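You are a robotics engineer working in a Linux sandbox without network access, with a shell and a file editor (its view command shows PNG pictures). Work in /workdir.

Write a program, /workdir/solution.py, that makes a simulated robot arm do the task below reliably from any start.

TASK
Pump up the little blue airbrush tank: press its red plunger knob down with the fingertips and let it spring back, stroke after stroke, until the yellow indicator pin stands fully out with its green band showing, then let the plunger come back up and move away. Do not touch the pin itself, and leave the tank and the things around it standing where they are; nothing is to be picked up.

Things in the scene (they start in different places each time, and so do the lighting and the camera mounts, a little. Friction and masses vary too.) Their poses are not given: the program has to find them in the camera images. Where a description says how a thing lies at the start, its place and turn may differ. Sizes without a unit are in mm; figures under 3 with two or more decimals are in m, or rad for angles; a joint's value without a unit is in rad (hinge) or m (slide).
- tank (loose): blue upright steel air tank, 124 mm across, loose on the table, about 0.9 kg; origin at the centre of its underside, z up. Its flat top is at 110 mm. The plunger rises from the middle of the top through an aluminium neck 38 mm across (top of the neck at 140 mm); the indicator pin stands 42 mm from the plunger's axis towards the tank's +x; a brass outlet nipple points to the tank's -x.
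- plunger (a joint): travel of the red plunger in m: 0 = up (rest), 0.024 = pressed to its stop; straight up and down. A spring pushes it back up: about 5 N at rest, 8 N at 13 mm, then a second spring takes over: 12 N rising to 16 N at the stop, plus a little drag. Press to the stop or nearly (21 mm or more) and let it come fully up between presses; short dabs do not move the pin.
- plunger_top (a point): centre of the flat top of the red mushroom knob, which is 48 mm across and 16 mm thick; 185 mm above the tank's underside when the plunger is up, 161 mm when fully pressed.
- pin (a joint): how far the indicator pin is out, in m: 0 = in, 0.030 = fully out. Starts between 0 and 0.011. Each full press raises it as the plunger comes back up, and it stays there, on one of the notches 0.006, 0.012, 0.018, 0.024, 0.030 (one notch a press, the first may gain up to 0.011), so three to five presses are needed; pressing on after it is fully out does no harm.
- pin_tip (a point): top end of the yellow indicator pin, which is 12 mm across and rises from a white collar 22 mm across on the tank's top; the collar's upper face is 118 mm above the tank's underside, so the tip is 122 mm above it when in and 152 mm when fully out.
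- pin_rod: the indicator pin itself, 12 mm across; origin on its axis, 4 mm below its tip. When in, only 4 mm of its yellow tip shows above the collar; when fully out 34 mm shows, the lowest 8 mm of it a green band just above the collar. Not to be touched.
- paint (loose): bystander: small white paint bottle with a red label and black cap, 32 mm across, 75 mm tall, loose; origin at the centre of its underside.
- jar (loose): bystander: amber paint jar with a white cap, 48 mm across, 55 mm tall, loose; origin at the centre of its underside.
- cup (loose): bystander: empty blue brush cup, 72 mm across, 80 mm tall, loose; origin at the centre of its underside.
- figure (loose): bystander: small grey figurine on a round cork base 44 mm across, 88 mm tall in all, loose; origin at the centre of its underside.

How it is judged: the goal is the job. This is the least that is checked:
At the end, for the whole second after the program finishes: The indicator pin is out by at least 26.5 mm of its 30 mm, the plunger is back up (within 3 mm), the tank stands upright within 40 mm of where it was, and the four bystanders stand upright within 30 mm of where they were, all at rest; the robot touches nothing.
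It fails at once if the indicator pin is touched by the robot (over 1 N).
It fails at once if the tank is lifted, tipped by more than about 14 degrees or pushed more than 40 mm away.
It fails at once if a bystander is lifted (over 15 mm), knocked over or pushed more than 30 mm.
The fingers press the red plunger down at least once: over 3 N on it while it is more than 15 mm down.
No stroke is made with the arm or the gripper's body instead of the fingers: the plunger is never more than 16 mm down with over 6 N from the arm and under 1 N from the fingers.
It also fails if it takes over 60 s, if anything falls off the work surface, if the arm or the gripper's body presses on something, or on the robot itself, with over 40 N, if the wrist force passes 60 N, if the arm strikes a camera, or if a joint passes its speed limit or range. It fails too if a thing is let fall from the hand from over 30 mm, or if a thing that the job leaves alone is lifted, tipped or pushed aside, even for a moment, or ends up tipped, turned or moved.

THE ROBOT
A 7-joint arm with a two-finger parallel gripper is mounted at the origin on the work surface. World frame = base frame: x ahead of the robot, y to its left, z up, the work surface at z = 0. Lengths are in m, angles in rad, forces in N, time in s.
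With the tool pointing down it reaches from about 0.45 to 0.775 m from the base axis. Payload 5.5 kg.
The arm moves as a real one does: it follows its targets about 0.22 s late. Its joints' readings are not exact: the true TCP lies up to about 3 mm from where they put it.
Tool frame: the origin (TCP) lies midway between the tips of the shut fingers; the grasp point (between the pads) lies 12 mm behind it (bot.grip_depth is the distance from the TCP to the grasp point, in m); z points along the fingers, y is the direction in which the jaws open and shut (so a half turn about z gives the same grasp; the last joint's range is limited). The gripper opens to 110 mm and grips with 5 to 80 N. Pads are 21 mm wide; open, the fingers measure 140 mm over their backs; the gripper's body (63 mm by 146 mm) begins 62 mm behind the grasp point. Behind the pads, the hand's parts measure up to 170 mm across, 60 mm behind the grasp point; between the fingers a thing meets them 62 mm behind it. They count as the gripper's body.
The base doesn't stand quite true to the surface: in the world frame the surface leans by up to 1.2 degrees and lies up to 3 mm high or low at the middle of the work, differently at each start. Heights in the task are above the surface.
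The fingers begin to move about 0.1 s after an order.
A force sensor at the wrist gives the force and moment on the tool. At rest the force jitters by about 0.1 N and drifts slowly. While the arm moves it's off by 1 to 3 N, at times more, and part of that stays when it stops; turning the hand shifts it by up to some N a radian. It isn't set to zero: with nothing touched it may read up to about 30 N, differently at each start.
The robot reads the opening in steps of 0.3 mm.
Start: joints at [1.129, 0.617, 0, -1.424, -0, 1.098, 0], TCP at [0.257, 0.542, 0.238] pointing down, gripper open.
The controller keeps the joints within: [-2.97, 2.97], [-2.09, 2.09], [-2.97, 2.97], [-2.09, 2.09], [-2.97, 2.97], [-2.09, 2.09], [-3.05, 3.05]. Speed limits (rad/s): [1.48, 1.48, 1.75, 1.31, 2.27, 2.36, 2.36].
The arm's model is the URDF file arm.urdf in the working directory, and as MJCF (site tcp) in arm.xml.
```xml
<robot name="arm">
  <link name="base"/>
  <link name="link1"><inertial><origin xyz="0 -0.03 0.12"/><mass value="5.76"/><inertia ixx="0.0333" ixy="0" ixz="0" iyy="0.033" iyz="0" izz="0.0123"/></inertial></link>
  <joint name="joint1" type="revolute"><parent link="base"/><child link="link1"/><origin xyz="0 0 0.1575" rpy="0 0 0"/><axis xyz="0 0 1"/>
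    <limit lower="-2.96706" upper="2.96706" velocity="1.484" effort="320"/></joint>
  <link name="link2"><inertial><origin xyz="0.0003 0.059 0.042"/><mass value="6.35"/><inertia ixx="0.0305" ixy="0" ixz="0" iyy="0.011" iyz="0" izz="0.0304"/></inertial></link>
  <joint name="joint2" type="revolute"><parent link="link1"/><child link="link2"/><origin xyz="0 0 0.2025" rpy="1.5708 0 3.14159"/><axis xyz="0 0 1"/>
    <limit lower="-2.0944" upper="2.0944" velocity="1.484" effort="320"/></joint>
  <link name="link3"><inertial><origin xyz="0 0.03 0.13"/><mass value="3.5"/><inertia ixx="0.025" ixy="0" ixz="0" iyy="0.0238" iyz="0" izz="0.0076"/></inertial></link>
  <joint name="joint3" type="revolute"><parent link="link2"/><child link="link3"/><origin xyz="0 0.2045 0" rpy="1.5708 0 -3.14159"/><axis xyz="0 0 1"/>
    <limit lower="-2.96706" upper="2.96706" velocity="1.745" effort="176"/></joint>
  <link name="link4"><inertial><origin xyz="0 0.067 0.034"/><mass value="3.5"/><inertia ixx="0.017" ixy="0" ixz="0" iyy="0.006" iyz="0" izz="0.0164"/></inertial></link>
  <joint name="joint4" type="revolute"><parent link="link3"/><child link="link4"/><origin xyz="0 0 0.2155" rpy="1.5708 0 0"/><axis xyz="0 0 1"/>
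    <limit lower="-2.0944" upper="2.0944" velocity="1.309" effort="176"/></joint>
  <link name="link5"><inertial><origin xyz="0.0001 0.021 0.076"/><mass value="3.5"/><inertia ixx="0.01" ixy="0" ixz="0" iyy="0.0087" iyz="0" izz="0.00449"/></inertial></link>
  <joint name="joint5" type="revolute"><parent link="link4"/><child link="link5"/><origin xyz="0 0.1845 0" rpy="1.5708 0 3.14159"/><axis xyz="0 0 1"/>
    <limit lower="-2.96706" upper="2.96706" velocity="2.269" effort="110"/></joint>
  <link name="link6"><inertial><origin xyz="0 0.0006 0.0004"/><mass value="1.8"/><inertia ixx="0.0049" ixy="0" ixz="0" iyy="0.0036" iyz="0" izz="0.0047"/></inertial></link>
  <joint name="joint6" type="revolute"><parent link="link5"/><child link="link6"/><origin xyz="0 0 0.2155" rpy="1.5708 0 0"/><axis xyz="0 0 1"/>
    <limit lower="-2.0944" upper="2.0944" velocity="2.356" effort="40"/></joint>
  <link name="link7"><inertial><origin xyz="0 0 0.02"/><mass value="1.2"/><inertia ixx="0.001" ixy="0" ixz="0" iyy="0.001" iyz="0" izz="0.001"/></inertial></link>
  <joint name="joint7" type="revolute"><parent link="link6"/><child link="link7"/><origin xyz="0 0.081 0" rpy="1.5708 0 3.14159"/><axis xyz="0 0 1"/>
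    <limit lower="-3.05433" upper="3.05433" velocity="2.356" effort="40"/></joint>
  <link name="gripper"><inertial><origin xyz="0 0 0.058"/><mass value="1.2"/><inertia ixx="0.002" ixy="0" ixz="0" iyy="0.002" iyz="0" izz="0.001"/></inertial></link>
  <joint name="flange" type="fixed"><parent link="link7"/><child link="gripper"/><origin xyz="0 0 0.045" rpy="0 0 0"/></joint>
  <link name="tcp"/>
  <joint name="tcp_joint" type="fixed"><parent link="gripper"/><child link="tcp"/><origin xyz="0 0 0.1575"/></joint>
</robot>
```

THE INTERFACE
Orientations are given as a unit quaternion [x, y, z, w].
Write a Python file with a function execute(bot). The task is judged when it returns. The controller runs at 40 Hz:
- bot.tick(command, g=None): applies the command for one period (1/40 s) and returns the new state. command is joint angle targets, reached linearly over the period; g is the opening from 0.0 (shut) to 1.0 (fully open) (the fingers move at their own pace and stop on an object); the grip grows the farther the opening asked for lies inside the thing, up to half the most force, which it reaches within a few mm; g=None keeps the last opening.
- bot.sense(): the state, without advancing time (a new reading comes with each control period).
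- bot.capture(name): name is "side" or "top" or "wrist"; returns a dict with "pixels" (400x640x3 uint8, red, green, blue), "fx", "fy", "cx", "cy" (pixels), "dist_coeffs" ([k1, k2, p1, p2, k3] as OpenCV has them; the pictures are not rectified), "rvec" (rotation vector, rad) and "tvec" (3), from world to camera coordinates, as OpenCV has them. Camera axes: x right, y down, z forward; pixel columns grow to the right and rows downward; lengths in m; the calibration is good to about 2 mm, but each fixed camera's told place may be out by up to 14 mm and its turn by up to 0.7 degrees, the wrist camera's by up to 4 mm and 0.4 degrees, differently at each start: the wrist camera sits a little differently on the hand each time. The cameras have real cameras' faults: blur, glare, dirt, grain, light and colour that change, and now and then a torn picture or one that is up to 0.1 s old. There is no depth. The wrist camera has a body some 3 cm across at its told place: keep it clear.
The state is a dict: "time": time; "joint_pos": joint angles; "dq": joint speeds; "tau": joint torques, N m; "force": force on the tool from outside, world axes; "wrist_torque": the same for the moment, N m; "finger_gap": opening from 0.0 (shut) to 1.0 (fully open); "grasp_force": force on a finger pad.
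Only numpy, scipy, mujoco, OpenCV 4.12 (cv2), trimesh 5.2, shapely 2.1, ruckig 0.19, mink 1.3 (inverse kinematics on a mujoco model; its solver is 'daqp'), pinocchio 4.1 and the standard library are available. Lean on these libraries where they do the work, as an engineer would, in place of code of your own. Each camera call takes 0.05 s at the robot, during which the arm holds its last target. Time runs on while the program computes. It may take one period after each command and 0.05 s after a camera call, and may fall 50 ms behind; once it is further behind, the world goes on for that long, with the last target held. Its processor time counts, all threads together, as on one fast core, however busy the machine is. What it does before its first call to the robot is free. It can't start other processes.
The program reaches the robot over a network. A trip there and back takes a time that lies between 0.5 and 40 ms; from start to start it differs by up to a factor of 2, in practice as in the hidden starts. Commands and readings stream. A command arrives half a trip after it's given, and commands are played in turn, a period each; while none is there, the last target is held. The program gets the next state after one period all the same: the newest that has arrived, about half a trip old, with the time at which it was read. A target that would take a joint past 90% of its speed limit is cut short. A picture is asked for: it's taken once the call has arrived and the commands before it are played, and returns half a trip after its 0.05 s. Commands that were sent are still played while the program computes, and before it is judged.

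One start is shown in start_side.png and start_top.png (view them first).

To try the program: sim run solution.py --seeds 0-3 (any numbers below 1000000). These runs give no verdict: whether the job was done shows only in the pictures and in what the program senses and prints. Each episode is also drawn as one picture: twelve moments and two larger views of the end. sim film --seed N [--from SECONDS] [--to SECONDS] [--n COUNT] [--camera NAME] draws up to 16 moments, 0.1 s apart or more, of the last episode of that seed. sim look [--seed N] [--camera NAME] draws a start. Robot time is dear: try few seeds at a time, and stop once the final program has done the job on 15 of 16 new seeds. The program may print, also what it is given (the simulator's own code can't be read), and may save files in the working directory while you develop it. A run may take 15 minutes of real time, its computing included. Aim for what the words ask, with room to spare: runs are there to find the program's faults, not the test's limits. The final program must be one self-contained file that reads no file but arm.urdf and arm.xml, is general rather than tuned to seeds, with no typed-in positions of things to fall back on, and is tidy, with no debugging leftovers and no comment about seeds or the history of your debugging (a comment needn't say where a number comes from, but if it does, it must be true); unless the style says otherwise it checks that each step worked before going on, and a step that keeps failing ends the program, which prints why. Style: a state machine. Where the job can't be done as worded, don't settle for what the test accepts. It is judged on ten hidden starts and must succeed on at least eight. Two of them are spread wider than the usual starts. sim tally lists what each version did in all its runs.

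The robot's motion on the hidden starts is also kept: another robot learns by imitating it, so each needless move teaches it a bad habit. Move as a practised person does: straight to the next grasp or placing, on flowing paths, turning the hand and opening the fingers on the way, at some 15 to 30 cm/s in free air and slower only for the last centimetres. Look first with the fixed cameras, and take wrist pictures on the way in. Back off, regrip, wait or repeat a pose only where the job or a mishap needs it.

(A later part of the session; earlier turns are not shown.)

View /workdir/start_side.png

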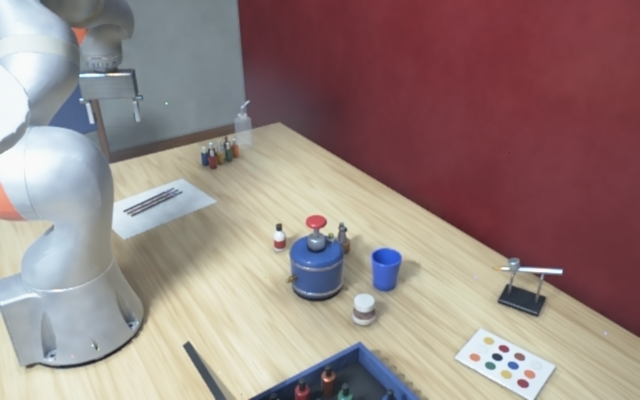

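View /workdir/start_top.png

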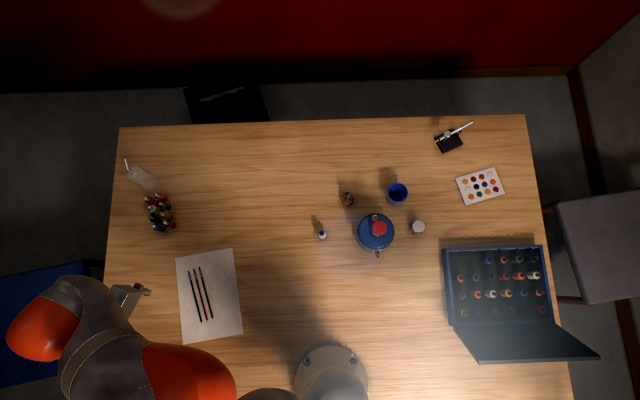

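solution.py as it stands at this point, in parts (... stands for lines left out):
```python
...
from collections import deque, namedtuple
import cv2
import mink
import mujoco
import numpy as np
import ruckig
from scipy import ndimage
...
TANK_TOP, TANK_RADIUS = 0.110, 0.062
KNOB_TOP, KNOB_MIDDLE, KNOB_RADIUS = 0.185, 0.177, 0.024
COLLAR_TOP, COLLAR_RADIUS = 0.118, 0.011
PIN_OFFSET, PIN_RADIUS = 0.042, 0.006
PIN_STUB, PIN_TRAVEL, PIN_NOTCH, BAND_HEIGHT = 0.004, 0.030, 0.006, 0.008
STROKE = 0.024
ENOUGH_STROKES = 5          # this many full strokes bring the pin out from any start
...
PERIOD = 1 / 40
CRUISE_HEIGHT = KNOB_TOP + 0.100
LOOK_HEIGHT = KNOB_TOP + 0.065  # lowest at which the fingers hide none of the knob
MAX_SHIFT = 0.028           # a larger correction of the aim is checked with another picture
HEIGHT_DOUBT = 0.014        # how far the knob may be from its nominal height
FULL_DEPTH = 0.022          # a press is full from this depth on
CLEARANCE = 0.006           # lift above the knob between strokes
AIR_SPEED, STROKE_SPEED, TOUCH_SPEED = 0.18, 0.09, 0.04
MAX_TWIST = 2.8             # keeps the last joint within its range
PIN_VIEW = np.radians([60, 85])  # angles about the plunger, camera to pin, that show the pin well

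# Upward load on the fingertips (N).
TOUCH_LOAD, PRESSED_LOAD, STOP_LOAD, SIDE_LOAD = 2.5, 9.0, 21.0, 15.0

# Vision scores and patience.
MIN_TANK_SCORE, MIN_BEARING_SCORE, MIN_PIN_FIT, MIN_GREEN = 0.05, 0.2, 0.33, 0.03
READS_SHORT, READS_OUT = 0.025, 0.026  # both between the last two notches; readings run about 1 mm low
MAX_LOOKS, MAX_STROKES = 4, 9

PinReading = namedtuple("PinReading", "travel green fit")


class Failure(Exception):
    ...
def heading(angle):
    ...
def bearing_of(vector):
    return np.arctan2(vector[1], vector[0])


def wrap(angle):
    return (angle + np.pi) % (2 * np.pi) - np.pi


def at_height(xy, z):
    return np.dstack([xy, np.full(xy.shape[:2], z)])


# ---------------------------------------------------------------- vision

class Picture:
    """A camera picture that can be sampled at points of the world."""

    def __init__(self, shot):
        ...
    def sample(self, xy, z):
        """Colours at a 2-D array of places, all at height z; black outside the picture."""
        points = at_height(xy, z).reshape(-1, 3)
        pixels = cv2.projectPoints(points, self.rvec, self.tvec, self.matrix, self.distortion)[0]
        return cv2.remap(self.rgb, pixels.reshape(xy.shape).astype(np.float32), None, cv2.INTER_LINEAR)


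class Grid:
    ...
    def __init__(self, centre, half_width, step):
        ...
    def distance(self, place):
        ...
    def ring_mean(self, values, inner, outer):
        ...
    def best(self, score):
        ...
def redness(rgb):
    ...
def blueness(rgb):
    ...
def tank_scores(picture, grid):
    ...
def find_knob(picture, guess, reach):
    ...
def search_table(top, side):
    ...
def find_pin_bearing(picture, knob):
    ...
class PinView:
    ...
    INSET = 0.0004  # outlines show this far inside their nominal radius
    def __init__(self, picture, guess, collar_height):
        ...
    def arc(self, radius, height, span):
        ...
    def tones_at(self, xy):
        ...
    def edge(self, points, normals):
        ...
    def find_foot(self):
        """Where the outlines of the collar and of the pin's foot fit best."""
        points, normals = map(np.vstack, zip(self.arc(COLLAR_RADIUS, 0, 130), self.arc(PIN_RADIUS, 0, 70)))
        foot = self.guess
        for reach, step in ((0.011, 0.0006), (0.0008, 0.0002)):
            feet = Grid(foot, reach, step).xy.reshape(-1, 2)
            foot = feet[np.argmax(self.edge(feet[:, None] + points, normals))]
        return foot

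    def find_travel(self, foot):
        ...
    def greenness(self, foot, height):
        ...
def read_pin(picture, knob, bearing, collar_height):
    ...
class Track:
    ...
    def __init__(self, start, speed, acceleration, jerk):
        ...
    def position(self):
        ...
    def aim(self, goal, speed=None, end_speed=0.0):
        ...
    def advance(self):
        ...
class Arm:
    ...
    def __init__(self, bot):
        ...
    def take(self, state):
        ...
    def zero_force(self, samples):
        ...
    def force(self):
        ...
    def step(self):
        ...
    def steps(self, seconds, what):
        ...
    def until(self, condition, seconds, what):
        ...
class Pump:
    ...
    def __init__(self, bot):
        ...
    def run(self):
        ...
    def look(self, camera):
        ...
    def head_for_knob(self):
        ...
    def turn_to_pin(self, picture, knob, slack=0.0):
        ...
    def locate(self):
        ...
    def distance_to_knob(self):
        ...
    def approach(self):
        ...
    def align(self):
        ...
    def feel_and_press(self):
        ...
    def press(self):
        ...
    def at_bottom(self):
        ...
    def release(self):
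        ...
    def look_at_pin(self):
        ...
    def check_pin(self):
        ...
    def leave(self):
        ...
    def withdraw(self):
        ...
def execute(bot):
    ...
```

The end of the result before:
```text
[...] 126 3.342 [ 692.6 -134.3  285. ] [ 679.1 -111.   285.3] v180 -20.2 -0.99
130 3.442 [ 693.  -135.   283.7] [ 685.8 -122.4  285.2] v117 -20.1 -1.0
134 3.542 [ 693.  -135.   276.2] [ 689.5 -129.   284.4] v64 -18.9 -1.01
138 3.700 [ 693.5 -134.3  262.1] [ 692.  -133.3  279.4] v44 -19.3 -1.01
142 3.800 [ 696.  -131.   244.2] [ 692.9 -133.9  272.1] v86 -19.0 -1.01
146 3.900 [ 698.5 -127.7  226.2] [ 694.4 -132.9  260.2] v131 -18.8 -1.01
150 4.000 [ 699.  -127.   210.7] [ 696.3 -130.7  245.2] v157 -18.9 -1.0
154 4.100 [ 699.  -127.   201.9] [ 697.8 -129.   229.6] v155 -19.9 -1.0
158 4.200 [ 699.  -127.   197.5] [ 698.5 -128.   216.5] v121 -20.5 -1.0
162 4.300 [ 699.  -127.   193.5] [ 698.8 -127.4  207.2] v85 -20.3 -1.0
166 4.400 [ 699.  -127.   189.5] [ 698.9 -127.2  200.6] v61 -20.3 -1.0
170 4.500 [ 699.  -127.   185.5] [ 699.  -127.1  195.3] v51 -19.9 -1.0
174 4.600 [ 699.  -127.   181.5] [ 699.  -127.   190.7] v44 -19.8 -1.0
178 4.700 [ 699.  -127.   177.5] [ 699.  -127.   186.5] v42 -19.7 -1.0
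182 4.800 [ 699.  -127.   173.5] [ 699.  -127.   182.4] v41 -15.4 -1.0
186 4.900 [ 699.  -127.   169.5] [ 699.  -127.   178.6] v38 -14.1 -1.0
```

```bash
cd /workdir; python3 - <<'E'
s=open('solution.py').read()
def rep(a,b):
    global s
    assert s.count(a)==1,a
    s=s.replace(a,b)
rep('''Where the outlines of the collar and of the pin's foot fit best."""
        points, normals = map(np.vstack, zip(self.arc(COLLAR_RADIUS, 0, 130), self.arc(PIN_RADIUS, 0, 70)))''','''Where the part of the collar's outline that the pin does not hide fits best."""
        points, normals = self.arc(COLLAR_RADIUS, 0, 130)''')
rep("0.05, 0.2, 0.33, 0.03","0.05, 0.2, 0.3, 0.025")
rep('''def at_height(xy, z):
    return np.dstack([xy, np.full(xy.shape[:2], z)])


''','')
rep("at_height(xy, z).reshape","np.dstack([xy, np.full(xy.shape[:2], z)]).reshape")
rep("readings run about 1 mm low","readings run 1 to 2 mm low")
open('solution.py','w').write(s)
E
cat > f1.txt <<'E'

_execute=execute
class _F:
    def __init__(s,b): s.b=b; s.m=mujoco.MjModel.from_xml_path('arm.xml'); s.d=mujoco.MjData(s.m); s.on=False
    def sense(s): return s.b.sense()
    def tick(s,c,g=None):
        r=dict(s.b.tick(c,g)); s.d.qpos[:]=r['joint_pos']; mujoco.mj_kinematics(s.m,s.d)
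        s.on|=s.d.site_xpos[0][2]<.193
        if s.on and MODE==0: r['force']=r['force']+np.array([0,0,4.])
        return r
    def capture(s,n):
        r=dict(s.b.capture(n))
        if s.on and MODE==1: r['pixels']=r['pixels']*0+255
        return r
def execute(bot): _execute(_F(bot))
E
(cat solution.py f1.txt; echo MODE=0) > fa.py; (cat solution.py f1.txt; echo MODE=1) > fb.py; sim run fa.py --seeds 30; sim run fb.py --seeds 31; cat solution.py
```

```text
seed 30: ran (17.63 s)
  peaks (forces smoothed over 0.04 s; joint_speed as a share of its limit): {'wrist_N': 14.9, 'joint_speed': 0.41}
  printed:
    Stroke 1 (1 full): pin 0.0 mm out, green 0.00
    Stroke 2 (1 full): pin 0.2 mm out, green -0.00
    Stroke 3 (2 full): pin 6.2 mm out, green -0.00
    Stroke 4 (3 full): pin 12.0 mm out, green -0.00
    Stroke 5 (4 full): pin 18.2 mm out, green -0.00
    Stroke 6 (5 full): pin 24.0 mm out, green 0.02
    Stroke 7 (6 full): pin 29.2 mm out, green 0.09
    The pin is fully out with its green band showing.
seed 30 drawn, picture: /workdir/pics/film_19_30.png
1 run
seed 31: ran (15.94 s)
  peaks (forces smoothed over 0.04 s; joint_speed as a share of its limit): {'wrist_N': 15.01, 'joint_speed': 0.57}
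  printed:
    Stroke 1 (1 full): no clear view of the pin
    Stroke 2 (2 full): no clear view of the pin
    Stroke 3 (3 full): no clear view of the pin
    Stroke 4 (4 full): no clear view of the pin
    Stroke 5 (5 full): no clear view of the pin
    Enough full strokes were felt, but the camera could not confirm the green band.
seed 31 drawn, picture: /workdir/pics/film_20_31.png
1 run
"""Pump up the airbrush tank: press its plunger until the indicator pin is fully out.

States:  LOCATE -> APPROACH -> ALIGN -> FEEL_AND_PRESS -> RELEASE -> CHECK_PIN -> LEAVE
While the pin is not out, CHECK_PIN leads through PRESS back to RELEASE; after a
stroke that did not work it leads through FEEL_AND_PRESS instead.

The fixed cameras find the tank and the wrist camera centres the shut fingertips on
the knob. The wrist force gives the knob's height and checks every stroke. The hand
is turned so that the wrist camera can read the pin at the top of each stroke.
"""
from collections import deque, namedtuple

import cv2
import mink
import mujoco
import numpy as np
import ruckig
from scipy import ndimage

cv2.setNumThreads(1)

# The tank: heights above the work surface, radii and travels (m).
TANK_TOP, TANK_RADIUS = 0.110, 0.062
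KNOB_TOP, KNOB_MIDDLE, KNOB_RADIUS = 0.185, 0.177, 0.024
COLLAR_TOP, COLLAR_RADIUS = 0.118, 0.011
PIN_OFFSET, PIN_RADIUS = 0.042, 0.006
PIN_STUB, PIN_TRAVEL, PIN_NOTCH, BAND_HEIGHT = 0.004, 0.030, 0.006, 0.008
STROKE = 0.024
ENOUGH_STROKES = 5          # this many full strokes bring the pin out from any start

# Motion (m, s, rad).
PERIOD = 1 / 40
CRUISE_HEIGHT = KNOB_TOP + 0.100
LOOK_HEIGHT = KNOB_TOP + 0.065  # lowest at which the fingers hide none of the knob
MAX_SHIFT = 0.028           # a larger correction of the aim is checked with another picture
HEIGHT_DOUBT = 0.014        # how far the knob may be from its nominal height
FULL_DEPTH = 0.022          # a press is full from this depth on
CLEARANCE = 0.006           # lift above the knob between strokes
AIR_SPEED, STROKE_SPEED, TOUCH_SPEED = 0.18, 0.09, 0.04
MAX_TWIST = 2.8             # keeps the last joint within its range
PIN_VIEW = np.radians([60, 85])  # angles about the plunger, camera to pin, that show the pin well

# Upward load on the fingertips (N).
TOUCH_LOAD, PRESSED_LOAD, STOP_LOAD, SIDE_LOAD = 2.5, 9.0, 21.0, 15.0

# Vision scores and patience.
MIN_TANK_SCORE, MIN_BEARING_SCORE, MIN_PIN_FIT, MIN_GREEN = 0.05, 0.2, 0.3, 0.025
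READS_SHORT, READS_OUT = 0.025, 0.026  # both between the last two notches; readings run 1 to 2 mm low
MAX_LOOKS, MAX_STROKES = 4, 9

PinReading = namedtuple("PinReading", "travel green fit")


class Failure(Exception):
    """A step could not be done; the message says why."""


def heading(angle):
    return np.stack([np.cos(angle), np.sin(angle)], axis=-1)


def bearing_of(vector):
    return np.arctan2(vector[1], vector[0])


def wrap(angle):
    return (angle + np.pi) % (2 * np.pi) - np.pi


# ---------------------------------------------------------------- vision

class Picture:
    """A camera picture that can be sampled at points of the world."""

    def __init__(self, shot):
        self.rgb = cv2.GaussianBlur(shot["pixels"].astype(np.float32), (0, 0), 0.6)
        self.matrix = np.array([[shot["fx"], 0, shot["cx"]], [0, shot["fy"], shot["cy"]], [0, 0, 1]])
        self.distortion = np.asarray(shot["dist_coeffs"], float)
        self.rvec = np.asarray(shot["rvec"], float).ravel()
        self.tvec = np.asarray(shot["tvec"], float).ravel()
        self.eye = -cv2.Rodrigues(self.rvec)[0].T @ self.tvec

    def sample(self, xy, z):
        """Colours at a 2-D array of places, all at height z; black outside the picture."""
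        points = np.dstack([xy, np.full(xy.shape[:2], z)]).reshape(-1, 3)
        pixels = cv2.projectPoints(points, self.rvec, self.tvec, self.matrix, self.distortion)[0]
        return cv2.remap(self.rgb, pixels.reshape(xy.shape).astype(np.float32), None, cv2.INTER_LINEAR)


class Grid:
    """A square grid of places in the horizontal plane."""

    def __init__(self, centre, half_width, step):
        count = round(half_width / step)
        ticks = np.arange(-count, count + 1) * step
        self.step = step
        self.xy = np.stack(np.meshgrid(ticks, ticks, indexing="ij"), axis=-1) + centre

    def distance(self, place):
        return np.linalg.norm(self.xy - place, axis=-1)

    def ring_mean(self, values, inner, outer):
        """For each place, the mean of the values lying between two distances from it."""
        radius = Grid(0.0, outer, self.step).distance(0.0)
        kernel = ((radius >= inner) & (radius <= outer)).astype(np.float32)
        return cv2.filter2D(values, -1, kernel / kernel.sum(), borderType=cv2.BORDER_REPLICATE)

    def best(self, score):
        return np.unravel_index(np.argmax(score), score.shape)


def redness(rgb):
    r, g, b = np.moveaxis(rgb, -1, 0)
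    return (r - np.maximum(g, b) - np.maximum(g - b, 0)) / (r + g + b + 12)


def blueness(rgb):
    r, g, b = np.moveaxis(rgb, -1, 0)
    return (b - r) / (r + g + b + 12)


def tank_scores(picture, grid):
    """For each place: how much it looks like a red knob over a blue tank, and like the knob alone."""
    red = redness(picture.sample(grid.xy, KNOB_MIDDLE))
    blue = blueness(picture.sample(grid.xy, TANK_TOP))
    knob = grid.ring_mean(red, 0, KNOB_RADIUS) - grid.ring_mean(red, KNOB_RADIUS + 0.002, KNOB_RADIUS + 0.014)
    tank = grid.ring_mean(blue, 0.030, TANK_RADIUS) - grid.ring_mean(blue, TANK_RADIUS + 0.010, TANK_RADIUS + 0.030)
    return np.sqrt(np.maximum(knob, 0) * np.maximum(tank, 0)), knob


def find_knob(picture, guess, reach):
    """The plunger's axis within reach of a guess, or None if it is not seen."""
    grid = Grid(guess, reach + TANK_RADIUS, 0.002)
    score, knob = tank_scores(picture, grid)
    score *= grid.distance(guess) <= reach
    best = grid.best(score * knob)
    return grid.xy[best] if score[best] > MIN_TANK_SCORE else None


def search_table(top, side):
    """Rough place of the tank, on which both fixed cameras agree to within their errors."""
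    grid = Grid(np.array([0.60, 0.0]), 0.42, 0.005)  # spans the arm's reach ahead of it
    agreement = 1.0
    for picture, slack in ((top, 5), (side, 25)):
        score = tank_scores(picture, grid)[0]
        agreement = agreement * (ndimage.maximum_filter(score, slack) + 0.02)
    return grid.xy[grid.best(agreement)]


def find_pin_bearing(picture, knob):
    """Direction from the plunger to the pin's white collar, or None if none stands out."""
    bearings = np.radians(np.arange(0, 360, 3))
    patch = Grid(0.0, COLLAR_RADIUS, 0.002)
    disc = patch.xy[patch.distance(0.0) < 0.8 * COLLAR_RADIUS]
    rgb = picture.sample(knob + PIN_OFFSET * heading(bearings)[:, None] + disc, COLLAR_TOP)
    pale = rgb[..., :2].min(axis=-1).mean(axis=1)
    best = np.argmax(pale)
    rival = pale[np.abs(wrap(bearings - bearings[best])) > 0.7].max()
    stands_out = (pale[best] - rival) / (pale[best] - pale.min() + 1) > MIN_BEARING_SCORE
    return bearings[best] if stands_out else None


class PinView:
    """The surroundings of the pin in a picture, redrawn on the plane of the collar's face."""

    INSET = 0.0004  # outlines show this far inside their nominal radius

    def __init__(self, picture, guess, collar_height):
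        self.guess = guess
        self.grid = Grid(guess, 0.040, 0.0006)
        self.tones = np.sqrt(picture.sample(self.grid.xy, collar_height) + 4)
        self.away = guess - picture.eye[:2]
        self.range = picture.eye[2] - collar_height

    def arc(self, radius, height, span):
        """Points, from the pin's foot, and normals of a level arc about the side facing the camera."""
        normals = heading(bearing_of(-self.away) + np.radians(np.arange(-span, span + 1, 10)))
        scale = self.range / (self.range - height)
        return (scale - 1) * self.away + scale * (radius - self.INSET) * normals, normals

    def tones_at(self, xy):
        index = (xy - self.grid.xy[0, 0]) / self.grid.step
        return cv2.remap(self.tones, index[..., ::-1].astype(np.float32), None, cv2.INTER_LINEAR)

    def edge(self, points, normals):
        """For each row of points, how well edges in the picture follow it, from 0 to 1."""
        across, along = 0.0005 * normals, 0.0005 * normals[..., ::-1] * [1, -1]
        step, drift = (np.linalg.norm(self.tones_at(points + d) - self.tones_at(points - d), axis=-1)
                       for d in (across, along))
        contrast = np.maximum(step - drift, 0)
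        return (contrast / (contrast + 0.25 * self.tones.mean())).mean(axis=-1)

    def find_foot(self):
        """Where the part of the collar's outline that the pin does not hide fits best."""
        points, normals = self.arc(COLLAR_RADIUS, 0, 130)
        foot = self.guess
        for reach, step in ((0.011, 0.0006), (0.0008, 0.0002)):
            feet = Grid(foot, reach, step).xy.reshape(-1, 2)
            foot = feet[np.argmax(self.edge(feet[:, None] + points, normals))]
        return foot

    def find_travel(self, foot):
        """The travel at which the outline of the pin's tip fits best, and how well it fits."""
        travels = np.arange(0, PIN_TRAVEL + PIN_NOTCH, 0.00025)
        arcs = [self.arc(PIN_RADIUS, PIN_STUB + travel, 175) for travel in travels]
        points, normals = np.array([arc[0] for arc in arcs]), arcs[0][1]
        sideways = heading(bearing_of(self.away) + np.pi / 2)
        fit = np.max([self.edge(foot + points + lean * sideways, normals)
                      for lean in np.linspace(-0.001, 0.001, 7)], axis=0)
        return travels[np.argmax(fit)], fit.max()

    def greenness(self, foot, height):
        """Green against red on the pin's near side at a height above the collar."""
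        r, g, _ = self.tones_at(foot + self.arc(PIN_RADIUS, height, 50)[0][None]).mean(axis=(0, 1))
        return (g - r) / (g + r)


def read_pin(picture, knob, bearing, collar_height):
    """The pin's travel, how much greener its band's place is than the rest, and the fit's quality."""
    view = PinView(picture, knob + PIN_OFFSET * heading(bearing), collar_height)
    foot = view.find_foot()
    travel, fit = view.find_travel(foot)
    green = view.greenness(foot, 0.65 * BAND_HEIGHT) - view.greenness(foot, 2 * BAND_HEIGHT)
    return PinReading(travel, green, fit)


# ---------------------------------------------------------------- motion

class Track:
    """A jerk-limited trajectory whose goal can be changed on the way."""

    def __init__(self, start, speed, acceleration, jerk):
        self.generator = ruckig.Ruckig(len(start), PERIOD)
        self.input = ruckig.InputParameter(len(start))
        self.output = ruckig.OutputParameter(len(start))
        self.input.current_position = self.input.target_position = list(start)
        self.input.max_velocity = speed
        self.input.max_acceleration = acceleration
        self.input.max_jerk = jerk
        self.input.synchronization = ruckig.Synchronization.Phase
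        self.arrived = True

    @property
    def position(self):
        return np.array(self.input.current_position)

    def aim(self, goal, speed=None, end_speed=0.0):
        self.input.target_position = list(goal)
        self.input.target_velocity = [end_speed] * len(goal)
        if speed is not None:
            self.input.max_velocity = [speed] * len(goal)
        self.arrived = False

    def advance(self):
        self.arrived = self.generator.update(self.input, self.output) == ruckig.Result.Finished
        self.output.pass_to_input(self.input)
        return self.position


class Arm:
    """The arm with its tool pointing down and its fingers shut; yaw is the wrist camera's side."""

    def __init__(self, bot):
        self.bot = bot
        self.model = mujoco.MjModel.from_xml_path("arm.xml")
        self.data = mujoco.MjData(self.model)
        self.config = mink.Configuration(self.model)
        self.tool_task = mink.FrameTask("tcp", "site", position_cost=1.0, orientation_cost=0.5)
        self.elbow_task = mink.PostureTask(self.model, cost=[0, 0, 0.05, 0, 0, 0, 0])
        self.elbow_task.set_target(np.zeros(self.model.nq))
        self.limits = [mink.ConfigurationLimit(self.model, min_distance_from_limits=0.03)]
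        self.forces = deque(maxlen=6)
        self.force_zero = np.zeros(3)

        self.take(bot.sense())
        self.config.update(self.data.qpos.copy())
        yaw = bearing_of(-self.data.site("tcp").xmat.reshape(3, 3)[:, 0])
        self.level = Track([*self.tcp[:2], yaw], [0.25, 0.25, 1.2], [0.6, 0.6, 3.0], [4.0, 4.0, 20.0])
        self.height = Track([self.tcp[2]], [AIR_SPEED], [0.7], [8.0])

    def take(self, state):
        self.state = state
        self.forces.append(np.asarray(state["force"], float))
        self.data.qpos[:] = state["joint_pos"]
        mujoco.mj_kinematics(self.model, self.data)
        self.tcp = self.data.site("tcp").xpos.copy()

    def zero_force(self, samples):
        self.force_zero = np.median(list(self.forces)[-samples:], axis=0)

    @property
    def force(self):
        return self.forces[-1] - self.force_zero

    def step(self):
        """Follow the tracks for one control period."""
        x, y, yaw = self.level.advance()
        z, = self.height.advance()
        down = mink.SO3.from_z_radians(yaw) @ mink.SO3.from_y_radians(np.pi)
        self.tool_task.set_target(mink.SE3.from_rotation_and_translation(down, np.array([x, y, z])))
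        for _ in range(2):
            velocity = mink.solve_ik(self.config, [self.tool_task, self.elbow_task], PERIOD, "daqp",
                                     damping=1e-6, limits=self.limits)
            self.config.integrate_inplace(velocity, PERIOD)
        self.take(self.bot.tick(self.config.q, 0.0))

    def steps(self, seconds, what):
        """Step for as long as the caller loops; fail if that takes too long."""
        for _ in range(round(seconds / PERIOD)):
            self.step()
            yield
        raise Failure(f"timed out {what}")

    def until(self, condition, seconds, what):
        steps = self.steps(seconds, what)
        while not condition():
            next(steps)


# ---------------------------------------------------------------- the job

class Pump:
    """The state machine: each state is a method that returns the next state."""

    def __init__(self, bot):
        self.bot = bot
        self.arm = Arm(bot)
        self.knob = None            # plunger's axis (x, y)
        self.pin_bearing = None     # direction from that axis to the pin
        self.yaw = None             # hand's yaw for pressing
        self.camera_skew = 0.0      # direction from the TCP to the wrist camera, less the yaw
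        self.knob_top = None        # TCP height at which the fingertips touch the knob
        self.strokes = 0
        self.full_strokes = 0
        self.pressed_fully = False  # the last press went deep enough
        self.came_up = False        # the knob followed the fingertips up after it
        self.readings = []          # (full strokes so far, pin travel) for each clear look at the pin

    def run(self):
        state = self.locate
        try:
            while state is not None:
                state = state()
        except Failure as failure:
            print(f"Stopped in {state.__name__}: {failure}")
            if self.knob is not None:
                self.withdraw()

    def look(self, camera):
        return Picture(self.bot.capture(camera))

    def head_for_knob(self):
        self.arm.level.aim([*self.knob, self.yaw])

    def turn_to_pin(self, picture, knob, slack=0.0):
        """Find the pin and turn the yaw by the least amount that gives a good view of it."""
        self.pin_bearing = find_pin_bearing(picture, knob)
        if self.pin_bearing is None:  # only the knob can hide it
            self.pin_bearing = bearing_of(knob - picture.eye[:2])
        angle = wrap(self.pin_bearing - self.yaw - self.camera_skew)
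        turn = angle - np.copysign(np.clip(abs(angle), *PIN_VIEW), angle)
        if abs(turn) > slack:
            self.yaw = np.clip(self.yaw + turn, bearing_of(knob) - MAX_TWIST, bearing_of(knob) + MAX_TWIST)

    def locate(self):
        """Find the tank and its pin with the fixed cameras."""
        wrist = self.look("wrist")
        self.camera_skew = wrap(bearing_of(wrist.eye - self.arm.tcp) - self.arm.level.position[2])
        for _ in range(MAX_LOOKS):
            top, side = self.look("top"), self.look("side")
            rough = search_table(top, side)
            for picture, reach in ((top, 0.03), (side, 0.09)):
                self.knob = find_knob(picture, rough, reach)
                if self.knob is not None:
                    self.yaw = bearing_of(self.knob)
                    self.turn_to_pin(picture, self.knob)
                    return self.approach
        raise Failure("the fixed cameras do not show the tank")

    def distance_to_knob(self):
        return np.linalg.norm(self.arm.tcp[:2] - self.knob)

    def approach(self):
        """Swing over the tank, turning the hand and shutting the fingers on the way."""
        arm = self.arm
        self.head_for_knob()
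        arm.height.aim([CRUISE_HEIGHT])
        arm.until(lambda: self.distance_to_knob() < 0.03, 8, "moving to the tank")
        if arm.state["finger_gap"] > 0.05:
            raise Failure("the fingers did not shut")
        return self.align

    def align(self):
        """Start down, and centre on the knob from a wrist picture taken just above it."""
        arm = self.arm
        arm.height.aim([LOOK_HEIGHT])
        for _ in range(MAX_LOOKS):
            arm.until(lambda: self.distance_to_knob() < 0.008, 3, "centring on the knob")
            picture = self.look("wrist")
            knob = find_knob(picture, self.knob, 0.08)
            if knob is None:
                continue
            shift, self.knob = np.linalg.norm(knob - self.knob), knob
            if shift < MAX_SHIFT:
                self.turn_to_pin(picture, knob, slack=0.25)
                self.head_for_knob()
                return self.feel_and_press
            self.head_for_knob()
        raise Failure("the wrist camera gives no steady view of the knob")

    def feel_and_press(self):
        """Come down on the knob, feel its height, and carry on into a full press."""
        arm = self.arm
        arm.until(lambda: abs(arm.level.position[2] - self.yaw) < 0.25, 4, "turning the hand")
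        gate = KNOB_TOP + HEIGHT_DOUBT
        arm.height.aim([gate], speed=AIR_SPEED, end_speed=-TOUCH_SPEED)
        arm.until(lambda: arm.height.arrived, 3, "coming down to the knob")
        arm.height.aim([gate - STROKE], speed=TOUCH_SPEED)
        arm.until(lambda: arm.tcp[2] < gate + 0.002, 2, "coming down to the knob")
        arm.zero_force(6)

        self.knob_top = gate
        above = arm.tcp[2]
        for _ in arm.steps(4, "feeling for the knob"):
            if arm.force[2] < TOUCH_LOAD:  # still free, so the knob is yet to come
                self.knob_top = arm.tcp[2] - (above - arm.tcp[2]) / 2
                if self.knob_top < KNOB_TOP - HEIGHT_DOUBT:
                    raise Failure("the fingertips did not meet the knob")
                arm.height.aim([self.knob_top - STROKE])
            above = arm.tcp[2]
            if self.at_bottom():
                return self.release

    def press(self):
        """Push the knob down to just short of its stop."""
        self.arm.height.aim([self.knob_top - STROKE], speed=STROKE_SPEED)
        self.arm.until(self.at_bottom, 3, "pressing the plunger")
        return self.release

    def at_bottom(self):
        """Whether the press is over; if so, note whether it was a full one."""
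        z, force = self.arm.tcp[2], self.arm.force
        if np.linalg.norm(force[:2]) > SIDE_LOAD:
            raise Failure("the fingertips are pushed sideways")
        if force[2] > STOP_LOAD:
            if self.knob_top - z < STROKE / 2:
                raise Failure("the plunger does not give way")
            self.knob_top = z + STROKE
        if self.knob_top - z < FULL_DEPTH:
            return False
        self.pressed_fully = force[2] > PRESSED_LOAD
        return True

    def release(self):
        """Let the spring bring the knob up, and check that it followed the fingertips all the way."""
        arm = self.arm
        arm.height.aim([self.knob_top + CLEARANCE], speed=STROKE_SPEED)
        followed_to = arm.tcp[2]
        for _ in arm.steps(3, "letting the plunger up"):
            if arm.force[2] > TOUCH_LOAD:
                followed_to = arm.tcp[2]
            if arm.tcp[2] > self.knob_top + CLEARANCE / 2:
                break
        self.strokes += 1
        self.came_up = followed_to > self.knob_top - 0.003
        self.full_strokes += bool(self.pressed_fully and self.came_up)
        arm.zero_force(2)
        return self.check_pin

    def look_at_pin(self):
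        """A reading of the pin, or None if two pictures in a row give no clear one."""
        for _ in range(2):
            pin = read_pin(self.look("wrist"), self.knob, self.pin_bearing, self.knob_top - KNOB_TOP + COLLAR_TOP)
            if pin.fit > MIN_PIN_FIT:
                return pin
        return None

    def check_pin(self):
        """Look at the pin and decide whether another stroke is needed."""
        pin = self.look_at_pin()
        worked = self.pressed_fully and self.came_up
        looks_short = looks_out = False
        if pin is None:
            print(f"Stroke {self.strokes} ({self.full_strokes} full): no clear view of the pin")
        else:
            print(f"Stroke {self.strokes} ({self.full_strokes} full): pin {1000 * pin.travel:.1f} mm out, "
                  f"green {pin.green:.2f}")
            looks_short = pin.travel < READS_SHORT
            if looks_short and self.readings and pin.travel < self.readings[-1][1] + PIN_NOTCH / 3:
                worked = False
            self.readings.append((self.full_strokes, pin.travel))
            # The earlier readings, carried forward a notch a stroke, have to agree.
            expected = np.median([travel + (self.full_strokes - count) * PIN_NOTCH
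                                  for count, travel in self.readings])
            looks_out = min(pin.travel, expected) > READS_OUT and pin.green > MIN_GREEN

        if self.came_up and looks_out:
            print("The pin is fully out with its green band showing.")
            return self.leave
        if self.came_up and self.full_strokes >= ENOUGH_STROKES and not looks_short:
            print("Enough full strokes were felt, but the camera could not confirm the green band.")
            return self.leave
        if self.strokes >= MAX_STROKES:
            raise Failure(f"after {self.strokes} strokes the pin is not seen fully out with the plunger up")
        return self.press if worked else self.feel_and_press

    def leave(self):
        """Lift the hand clear of the tank."""
        if not self.withdraw():
            raise Failure("the hand did not rise clear of the tank")
        return None

    def withdraw(self):
        """Rise straight to cruising height; whether the hand got there."""
        arm = self.arm
        arm.height.aim([CRUISE_HEIGHT], speed=AIR_SPEED)
        for _ in range(round(3 / PERIOD)):
            arm.step()
            if arm.height.arrived and arm.tcp[2] > CRUISE_HEIGHT - 0.003:
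                return True
        return False


def execute(bot):
    Pump(bot).run()
```

```bash
cd /workdir; python3 - <<'E'
s=open('solution.py').read()
def rep(a,b):
    global s
    assert s.count(a)==1,a
    s=s.replace(a,b)
rep('''        self.pin_bearing = find_pin_bearing(picture, knob)
        if self.pin_bearing is None:  # only the knob can hide it
''','''        bearing = find_pin_bearing(picture, knob)
        if bearing is not None:
            self.pin_bearing = bearing
        elif self.pin_bearing is None:  # not seen yet: most likely it is behind the knob
''')
rep('''        self.limits = [mink.ConfigurationLimit(self.model, min_distance_from_limits=0.03)]
''','''        self.model.joint("joint4").range[1] = -0.15  # the elbow never straightens
        speeds = {f"joint{i + 1}": 0.85 * speed for i, speed in enumerate(JOINT_SPEEDS)}
        self.limits = [mink.ConfigurationLimit(self.model, min_distance_from_limits=0.03),
                       mink.VelocityLimit(self.model, speeds)]
''')
rep('''self.elbow_task], PERIOD, "daqp",
                                     damping=1e-6, limits=self.limits)
            self.config.integrate_inplace(velocity, PERIOD)''','''self.elbow_task], PERIOD / 2, "daqp",
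                                     damping=1e-6, limits=self.limits)
            self.config.integrate_inplace(velocity, PERIOD / 2)''')
rep("PERIOD = 1 / 40\n","PERIOD = 1 / 40\nJOINT_SPEEDS = (1.48, 1.48, 1.75, 1.31, 2.27, 2.36, 2.36)\n")
rep("# Upward load on the fingertips (N).","# Loads on the fingertips (N): three upward, one sideways.")
open('solution.py','w').write(s)
E
cat > t7.py <<'E'
from solution import *
class B:
    def __init__(s): s.q=np.array([1.129,.617,0,-1.424,0,1.098,0]); s.v=0
    def sense(s): return dict(joint_pos=s.q,force=np.zeros(3))
    def tick(s,c,g): s.v=max(s.v,(abs(c-s.q)*40/JOINT_SPEEDS).max()); s.q=np.array(c); return s.sense()
for r in (.44,.6,.775,.79):
  for th in (-.7,0,.5):
    o=[]
    for dy in (-1.7,1.7):
        b=B();a=Arm(b);k=r*heading(th);a.level.aim([*k,th+dy]);a.height.aim([CRUISE_HEIGHT]);e=0;n=0
        for z in (None,.16):
            if z:a.height.aim([z])
            while not(a.level.arrived and a.height.arrived):
                a.step();n+=1;e=max(e,np.linalg.norm(a.tcp-[*a.level.position[:2],*a.height.position]))
        o.append('v%.2f err%.1f end%.1f t%.1f q3 %.2f q7 %.2f'%(b.v,e*1e3,1e3*np.linalg.norm(a.tcp-[*k,.16]),n/40,b.q[2],b.q[6]))
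    print(r,th,o)
E
python3 t7.py
```

```text
0.44 -0.7 ['v0.55 err40.5 end0.0 t4.9 q3 -0.00 q7 1.70', 'v0.55 err40.5 end0.0 t4.9 q3 -0.00 q7 -1.70']
0.44 0 ['v0.39 err0.0 end0.0 t4.0 q3 -0.00 q7 1.70', 'v0.43 err0.0 end0.0 t3.8 q3 -0.00 q7 -1.70']
0.44 0.5 ['v0.40 err0.0 end0.0 t3.5 q3 -0.00 q7 1.70', 'v0.58 err0.0 end0.0 t3.0 q3 -0.00 q7 -1.70']
0.6 -0.7 ['v0.47 err0.0 end0.0 t5.3 q3 -0.00 q7 1.70', 'v0.47 err0.0 end0.0 t5.3 q3 -0.00 q7 -1.70']
0.6 0 ['v0.36 err0.0 end0.0 t4.0 q3 -0.00 q7 1.70', 'v0.39 err0.0 end0.0 t3.8 q3 -0.00 q7 -1.70']
0.6 0.5 ['v0.37 err0.0 end0.0 t3.5 q3 -0.00 q7 1.70', 'v0.68 err0.0 end0.0 t2.7 q3 -0.00 q7 -1.70']
0.775 -0.7 ['v0.85 err2.8 end0.0 t5.8 q3 -0.00 q7 1.70', 'v0.85 err2.8 end0.0 t5.8 q3 -0.00 q7 -1.70']
0.775 0 ['v0.85 err1.8 end0.0 t4.0 q3 -0.00 q7 1.70', 'v0.85 err3.0 end0.0 t3.8 q3 -0.00 q7 -1.70']
0.775 0.5 ['v0.73 err0.0 end0.0 t3.5 q3 -0.00 q7 1.70', 'v0.79 err0.0 end0.0 t3.3 q3 -0.00 q7 -1.70']
0.79 -0.7 ['v0.85 err7.2 end0.0 t5.8 q3 -0.00 q7 1.70', 'v0.85 err7.2 end0.0 t5.8 q3 -0.00 q7 -1.70']
0.79 0 ['v0.85 err6.5 end0.0 t4.0 q3 -0.00 q7 1.70', 'v0.85 err7.9 end0.0 t3.8 q3 -0.00 q7 -1.70']
0.79 0.5 ['v0.85 err1.1 end0.0 t3.5 q3 -0.00 q7 1.70', 'v0.85 err1.9 end0.0 t3.4 q3 -0.00 q7 -1.70']
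```

```bash
cd /workdir; sim run solution.py --seeds 100-107
```

```text
seed 100: ran (14.43 s)
  peaks (forces smoothed over 0.04 s; joint_speed as a share of its limit): {'wrist_N': 16.23, 'joint_speed': 0.45}
  printed:
    Stroke 1 (1 full): pin 11.0 mm out, green 0.00
    Stroke 2 (2 full): pin 16.8 mm out, green 0.01
    Stroke 3 (3 full): pin 22.5 mm out, green 0.01
    Stroke 4 (4 full): pin 28.0 mm out, green 0.02
    Stroke 5 (5 full): pin 28.2 mm out, green 0.02
    Enough full strokes were felt, but the camera could not confirm the green band.
seed 101: ran (14.76 s)
  peaks (forces smoothed over 0.04 s; joint_speed as a share of its limit): {'wrist_N': 14.65, 'joint_speed': 0.56}
  printed:
    Stroke 1 (1 full): pin 6.2 mm out, green 0.01
    Stroke 2 (2 full): pin 11.8 mm out, green -0.01
    Stroke 3 (3 full): pin 17.0 mm out, green 0.03
    Stroke 4 (4 full): pin 23.2 mm out, green 0.05
    Stroke 5 (5 full): pin 29.0 mm out, green 0.15
    The pin is fully out with its green band showing.
seed 102: ran (13.09 s)
  peaks (forces smoothed over 0.04 s; joint_speed as a share of its limit): {'wrist_N': 15.64, 'joint_speed': 0.43}
  printed:
    Stroke 1 (1 full): pin 10.5 mm out, green 0.00
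    Stroke 2 (2 full): pin 17.0 mm out, green 0.01
    Stroke 3 (3 full): pin 23.0 mm out, green 0.03
    Stroke 4 (4 full): pin 29.2 mm out, green 0.08
    The pin is fully out with its green band showing.
seed 103: ran (11.92 s)
  peaks (forces smoothed over 0.04 s; joint_speed as a share of its limit): {'wrist_N': 14.59, 'joint_speed': 0.41}
  printed:
    Stroke 1 (1 full): pin 17.2 mm out, green 0.01
    Stroke 2 (2 full): pin 23.2 mm out, green 0.01
    Stroke 3 (3 full): pin 29.2 mm out, green 0.09
    The pin is fully out with its green band showing.
seed 104: ran (11.17 s)
  peaks (forces smoothed over 0.04 s; joint_speed as a share of its limit): {'wrist_N': 15.77, 'joint_speed': 0.39}
  printed:
    Stroke 1 (1 full): pin 17.2 mm out, green 0.01
    Stroke 2 (2 full): pin 23.5 mm out, green 0.03
    Stroke 3 (3 full): pin 29.0 mm out, green 0.10
    The pin is fully out with its green band showing.
seed 105: ran (10.72 s)
  peaks (forces smoothed over 0.04 s; joint_speed as a share of its limit): {'wrist_N': 15.44, 'joint_speed': 0.48}
  printed:
    Stroke 1 (1 full): pin 17.2 mm out, green 0.01
    Stroke 2 (2 full): pin 22.8 mm out, green 0.02
    Stroke 3 (3 full): pin 28.0 mm out, green 0.09
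    The pin is fully out with its green band showing.
seed 106: ran (13.72 s)
  peaks (forces smoothed over 0.04 s; joint_speed as a share of its limit): {'wrist_N': 14.87, 'joint_speed': 0.47}
  printed:
    Stroke 1 (1 full): pin 12.0 mm out, green -0.01
    Stroke 2 (2 full): pin 17.2 mm out, green 0.04
    Stroke 3 (3 full): pin 22.8 mm out, green 0.05
    Stroke 4 (4 full): pin 28.2 mm out, green 0.16
    The pin is fully out with its green band showing.
seed 107: ran (13.22 s)
  peaks (forces smoothed over 0.04 s; joint_speed as a share of its limit): {'wrist_N': 15.79, 'joint_speed': 0.39}
  printed:
    Stroke 1 (1 full): pin 12.2 mm out, green 0.01
    Stroke 2 (2 full): pin 18.8 mm out, green 0.01
    Stroke 3 (3 full): pin 24.8 mm out, green 0.03
    Stroke 4 (4 full): pin 31.0 mm out, green 0.19
    The pin is fully out with its green band showing.
seed 100 drawn, picture: /workdir/pics/film_28_100.png
seed 101 drawn, picture: /workdir/pics/film_28_101.png
seed 102 drawn, picture: /workdir/pics/film_28_102.png
seed 103 drawn, picture: /workdir/pics/film_28_103.png
seed 104 drawn, picture: /workdir/pics/film_28_104.png
seed 105 drawn, picture: /workdir/pics/film_28_105.png
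seed 106 drawn, picture: /workdir/pics/film_28_106.png
seed 107 drawn, picture: /workdir/pics/film_28_107.png
8 run
```

```bash
cd /workdir; sim run solution.py --seeds 108-115; python3 -c "
import cv2,glob,numpy as np
ims=[]
for s in range(100,116):
    im=cv2.imread(glob.glob('pics/film_*_%d.png'%s)[0]); a=im[0:225,0:300];b=im[450:675,900:1200]
    w=cv2.resize(im[765:965,185:385],(300,300),interpolation=cv2.INTER_CUBIC); cv2.putText(w,str(s),(3,18),0,.6,(0,0,255),2)
    l=np.vstack([cv2.resize(x[70:200,90:220],(150,150)) for x in (a,b)])
    ims.append(np.hstack([l,w]))
cv2.imwrite('m.png',np.vstack([np.hstack(ims[i:i+4]) for i in range(0,16,4)]))"
```

View /workdir/m.png

```text
seed 108: ran (14.05 s)
  peaks (forces smoothed over 0.04 s; joint_speed as a share of its limit): {'wrist_N': 14.81, 'joint_speed': 0.4}
  printed:
    Stroke 1 (1 full): pin 4.0 mm out, green 0.00
    Stroke 2 (2 full): pin 12.0 mm out, green 0.01
    Stroke 3 (3 full): pin 17.0 mm out, green 0.03
    Stroke 4 (4 full): pin 23.2 mm out, green 0.04
    Stroke 5 (5 full): pin 28.0 mm out, green 0.11
    The pin is fully out with its green band showing.
seed 109: ran (11.02 s)
  peaks (forces smoothed over 0.04 s; joint_speed as a share of its limit): {'wrist_N': 15.37, 'joint_speed': 0.4}
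  printed:
    Stroke 1 (1 full): pin 15.5 mm out, green 0.02
    Stroke 2 (2 full): pin 21.8 mm out, green 0.04
    Stroke 3 (3 full): pin 26.8 mm out, green 0.25
    The pin is fully out with its green band showing.
seed 110: ran (12.78 s)
  peaks (forces smoothed over 0.04 s; joint_speed as a share of its limit): {'wrist_N': 14.83, 'joint_speed': 0.41}
  printed:
    Stroke 1 (1 full): pin 12.5 mm out, green -0.00
    Stroke 2 (2 full): pin 18.5 mm out, green 0.01
    Stroke 3 (3 full): pin 24.5 mm out, green 0.03
    Stroke 4 (4 full): pin 30.5 mm out, green 0.15
    The pin is fully out with its green band showing.
seed 111: ran (11.8 s)
  peaks (forces smoothed over 0.04 s; joint_speed as a share of its limit): {'wrist_N': 15.3, 'joint_speed': 0.41}
  printed:
    Stroke 1 (1 full): pin 17.5 mm out, green 0.02
    Stroke 2 (2 full): pin 23.5 mm out, green 0.03
    Stroke 3 (3 full): pin 29.0 mm out, green 0.08
    The pin is fully out with its green band showing.
seed 112: ran (12.37 s)
  peaks (forces smoothed over 0.04 s; joint_speed as a share of its limit): {'wrist_N': 14.51, 'joint_speed': 0.39}
  printed:
    Stroke 1 (1 full): pin 13.2 mm out, green 0.01
    Stroke 2 (2 full): pin 18.8 mm out, green 0.00
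    Stroke 3 (3 full): pin 24.2 mm out, green 0.02
    Stroke 4 (4 full): pin 30.5 mm out, green 0.13
    The pin is fully out with its green band showing.
seed 113: ran (11.32 s)
  peaks (forces smoothed over 0.04 s; joint_speed as a share of its limit): {'wrist_N': 15.32, 'joint_speed': 0.4}
  printed:
    Stroke 1 (1 full): pin 18.0 mm out, green 0.02
    Stroke 2 (2 full): pin 23.5 mm out, green 0.02
    Stroke 3 (3 full): pin 29.8 mm out, green 0.08
    The pin is fully out with its green band showing.
seed 114: ran (14.05 s)
  peaks (forces smoothed over 0.04 s; joint_speed as a share of its limit): {'wrist_N': 14.54, 'joint_speed': 0.58}
  printed:
    Stroke 1 (1 full): pin 11.2 mm out, green 0.01
    Stroke 2 (2 full): pin 17.0 mm out, green 0.01
    Stroke 3 (3 full): pin 22.8 mm out, green 0.02
    Stroke 4 (4 full): pin 28.8 mm out, green 0.17
    The pin is fully out with its green band showing.
seed 115: ran (11.07 s)
  peaks (forces smoothed over 0.04 s; joint_speed as a share of its limit): {'wrist_N': 15.61, 'joint_speed': 0.39}
  printed:
    Stroke 1 (1 full): pin 18.0 mm out, green 0.02
    Stroke 2 (2 full): pin 23.0 mm out, green 0.03
    Stroke 3 (3 full): pin 29.2 mm out, green 0.11
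    The pin is fully out with its green band showing.
seed 108 drawn, picture: /workdir/pics/film_36_108.png
seed 109 drawn, picture: /workdir/pics/film_36_109.png
seed 110 drawn, picture: /workdir/pics/film_36_110.png
seed 111 drawn, picture: /workdir/pics/film_36_111.png
seed 112 drawn, picture: /workdir/pics/film_36_112.png
seed 113 drawn, picture: /workdir/pics/film_36_113.png
seed 114 drawn, picture: /workdir/pics/film_36_114.png
seed 115 drawn, picture: /workdir/pics/film_36_115.png
8 run
```

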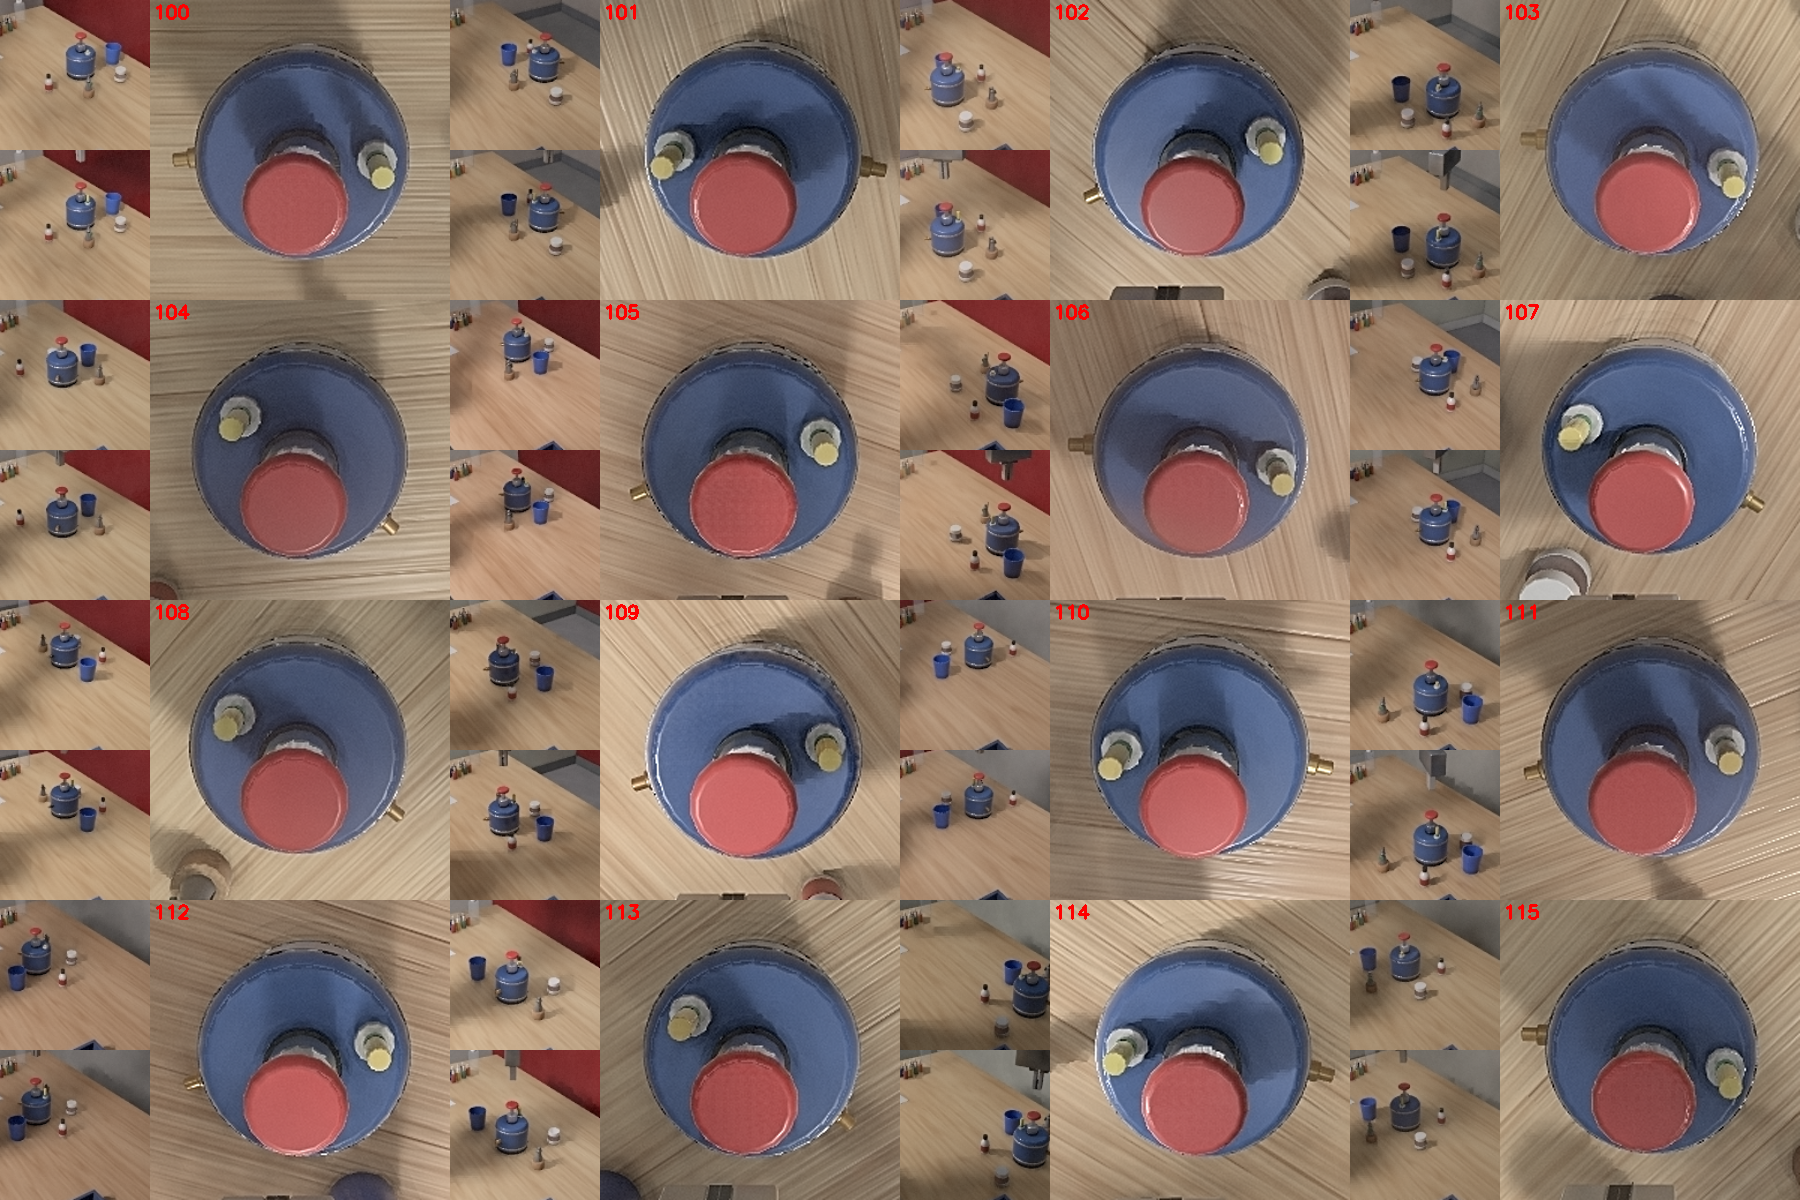

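```bash
cd /workdir; rm -rf data old old2 __pycache__ t[1-7].py fa.py fb.py f1.txt newpin.txt dev.py rec.py mot.py vis.py probe.py show.py pins.py tr.py ctr.py m.png m_*.png; ls; sim tally
```

```text
arm.urdf
arm.xml
pics
solution.py
start_side.png
start_top.png
version 1, probe.py: 3 runs, on seeds 0-2; peak wrist force 0 N, highest fall 0 mm, largest shift of a thing to be left alone 0 mm
version 2, dev.py: 2 runs, on seeds 0-1; peak wrist force 28 N, highest fall 0 mm, largest shift of a thing to be left alone 1 mm
version 3, dev.py: 7 runs, on seeds 7-13; peak wrist force 16 N, highest fall 0 mm, largest shift of a thing to be left alone 1 mm
version 4, dev.py: 6 runs, on seeds 20-25; peak wrist force 16 N, highest fall 0 mm, largest shift of a thing to be left alone 1 mm
version 5, fa.py: 1 runs, on seeds 30; peak wrist force 15 N, highest fall 0 mm, largest shift of a thing to be left alone 0 mm
version 6, fb.py: 1 runs, on seeds 31; peak wrist force 15 N, highest fall 0 mm, largest shift of a thing to be left alone 0 mm
version 7, solution.py as it stands: 16 runs, on seeds 100-115; peak wrist force 16 N, highest fall 0 mm, largest shift of a thing to be left alone 0 mm
```

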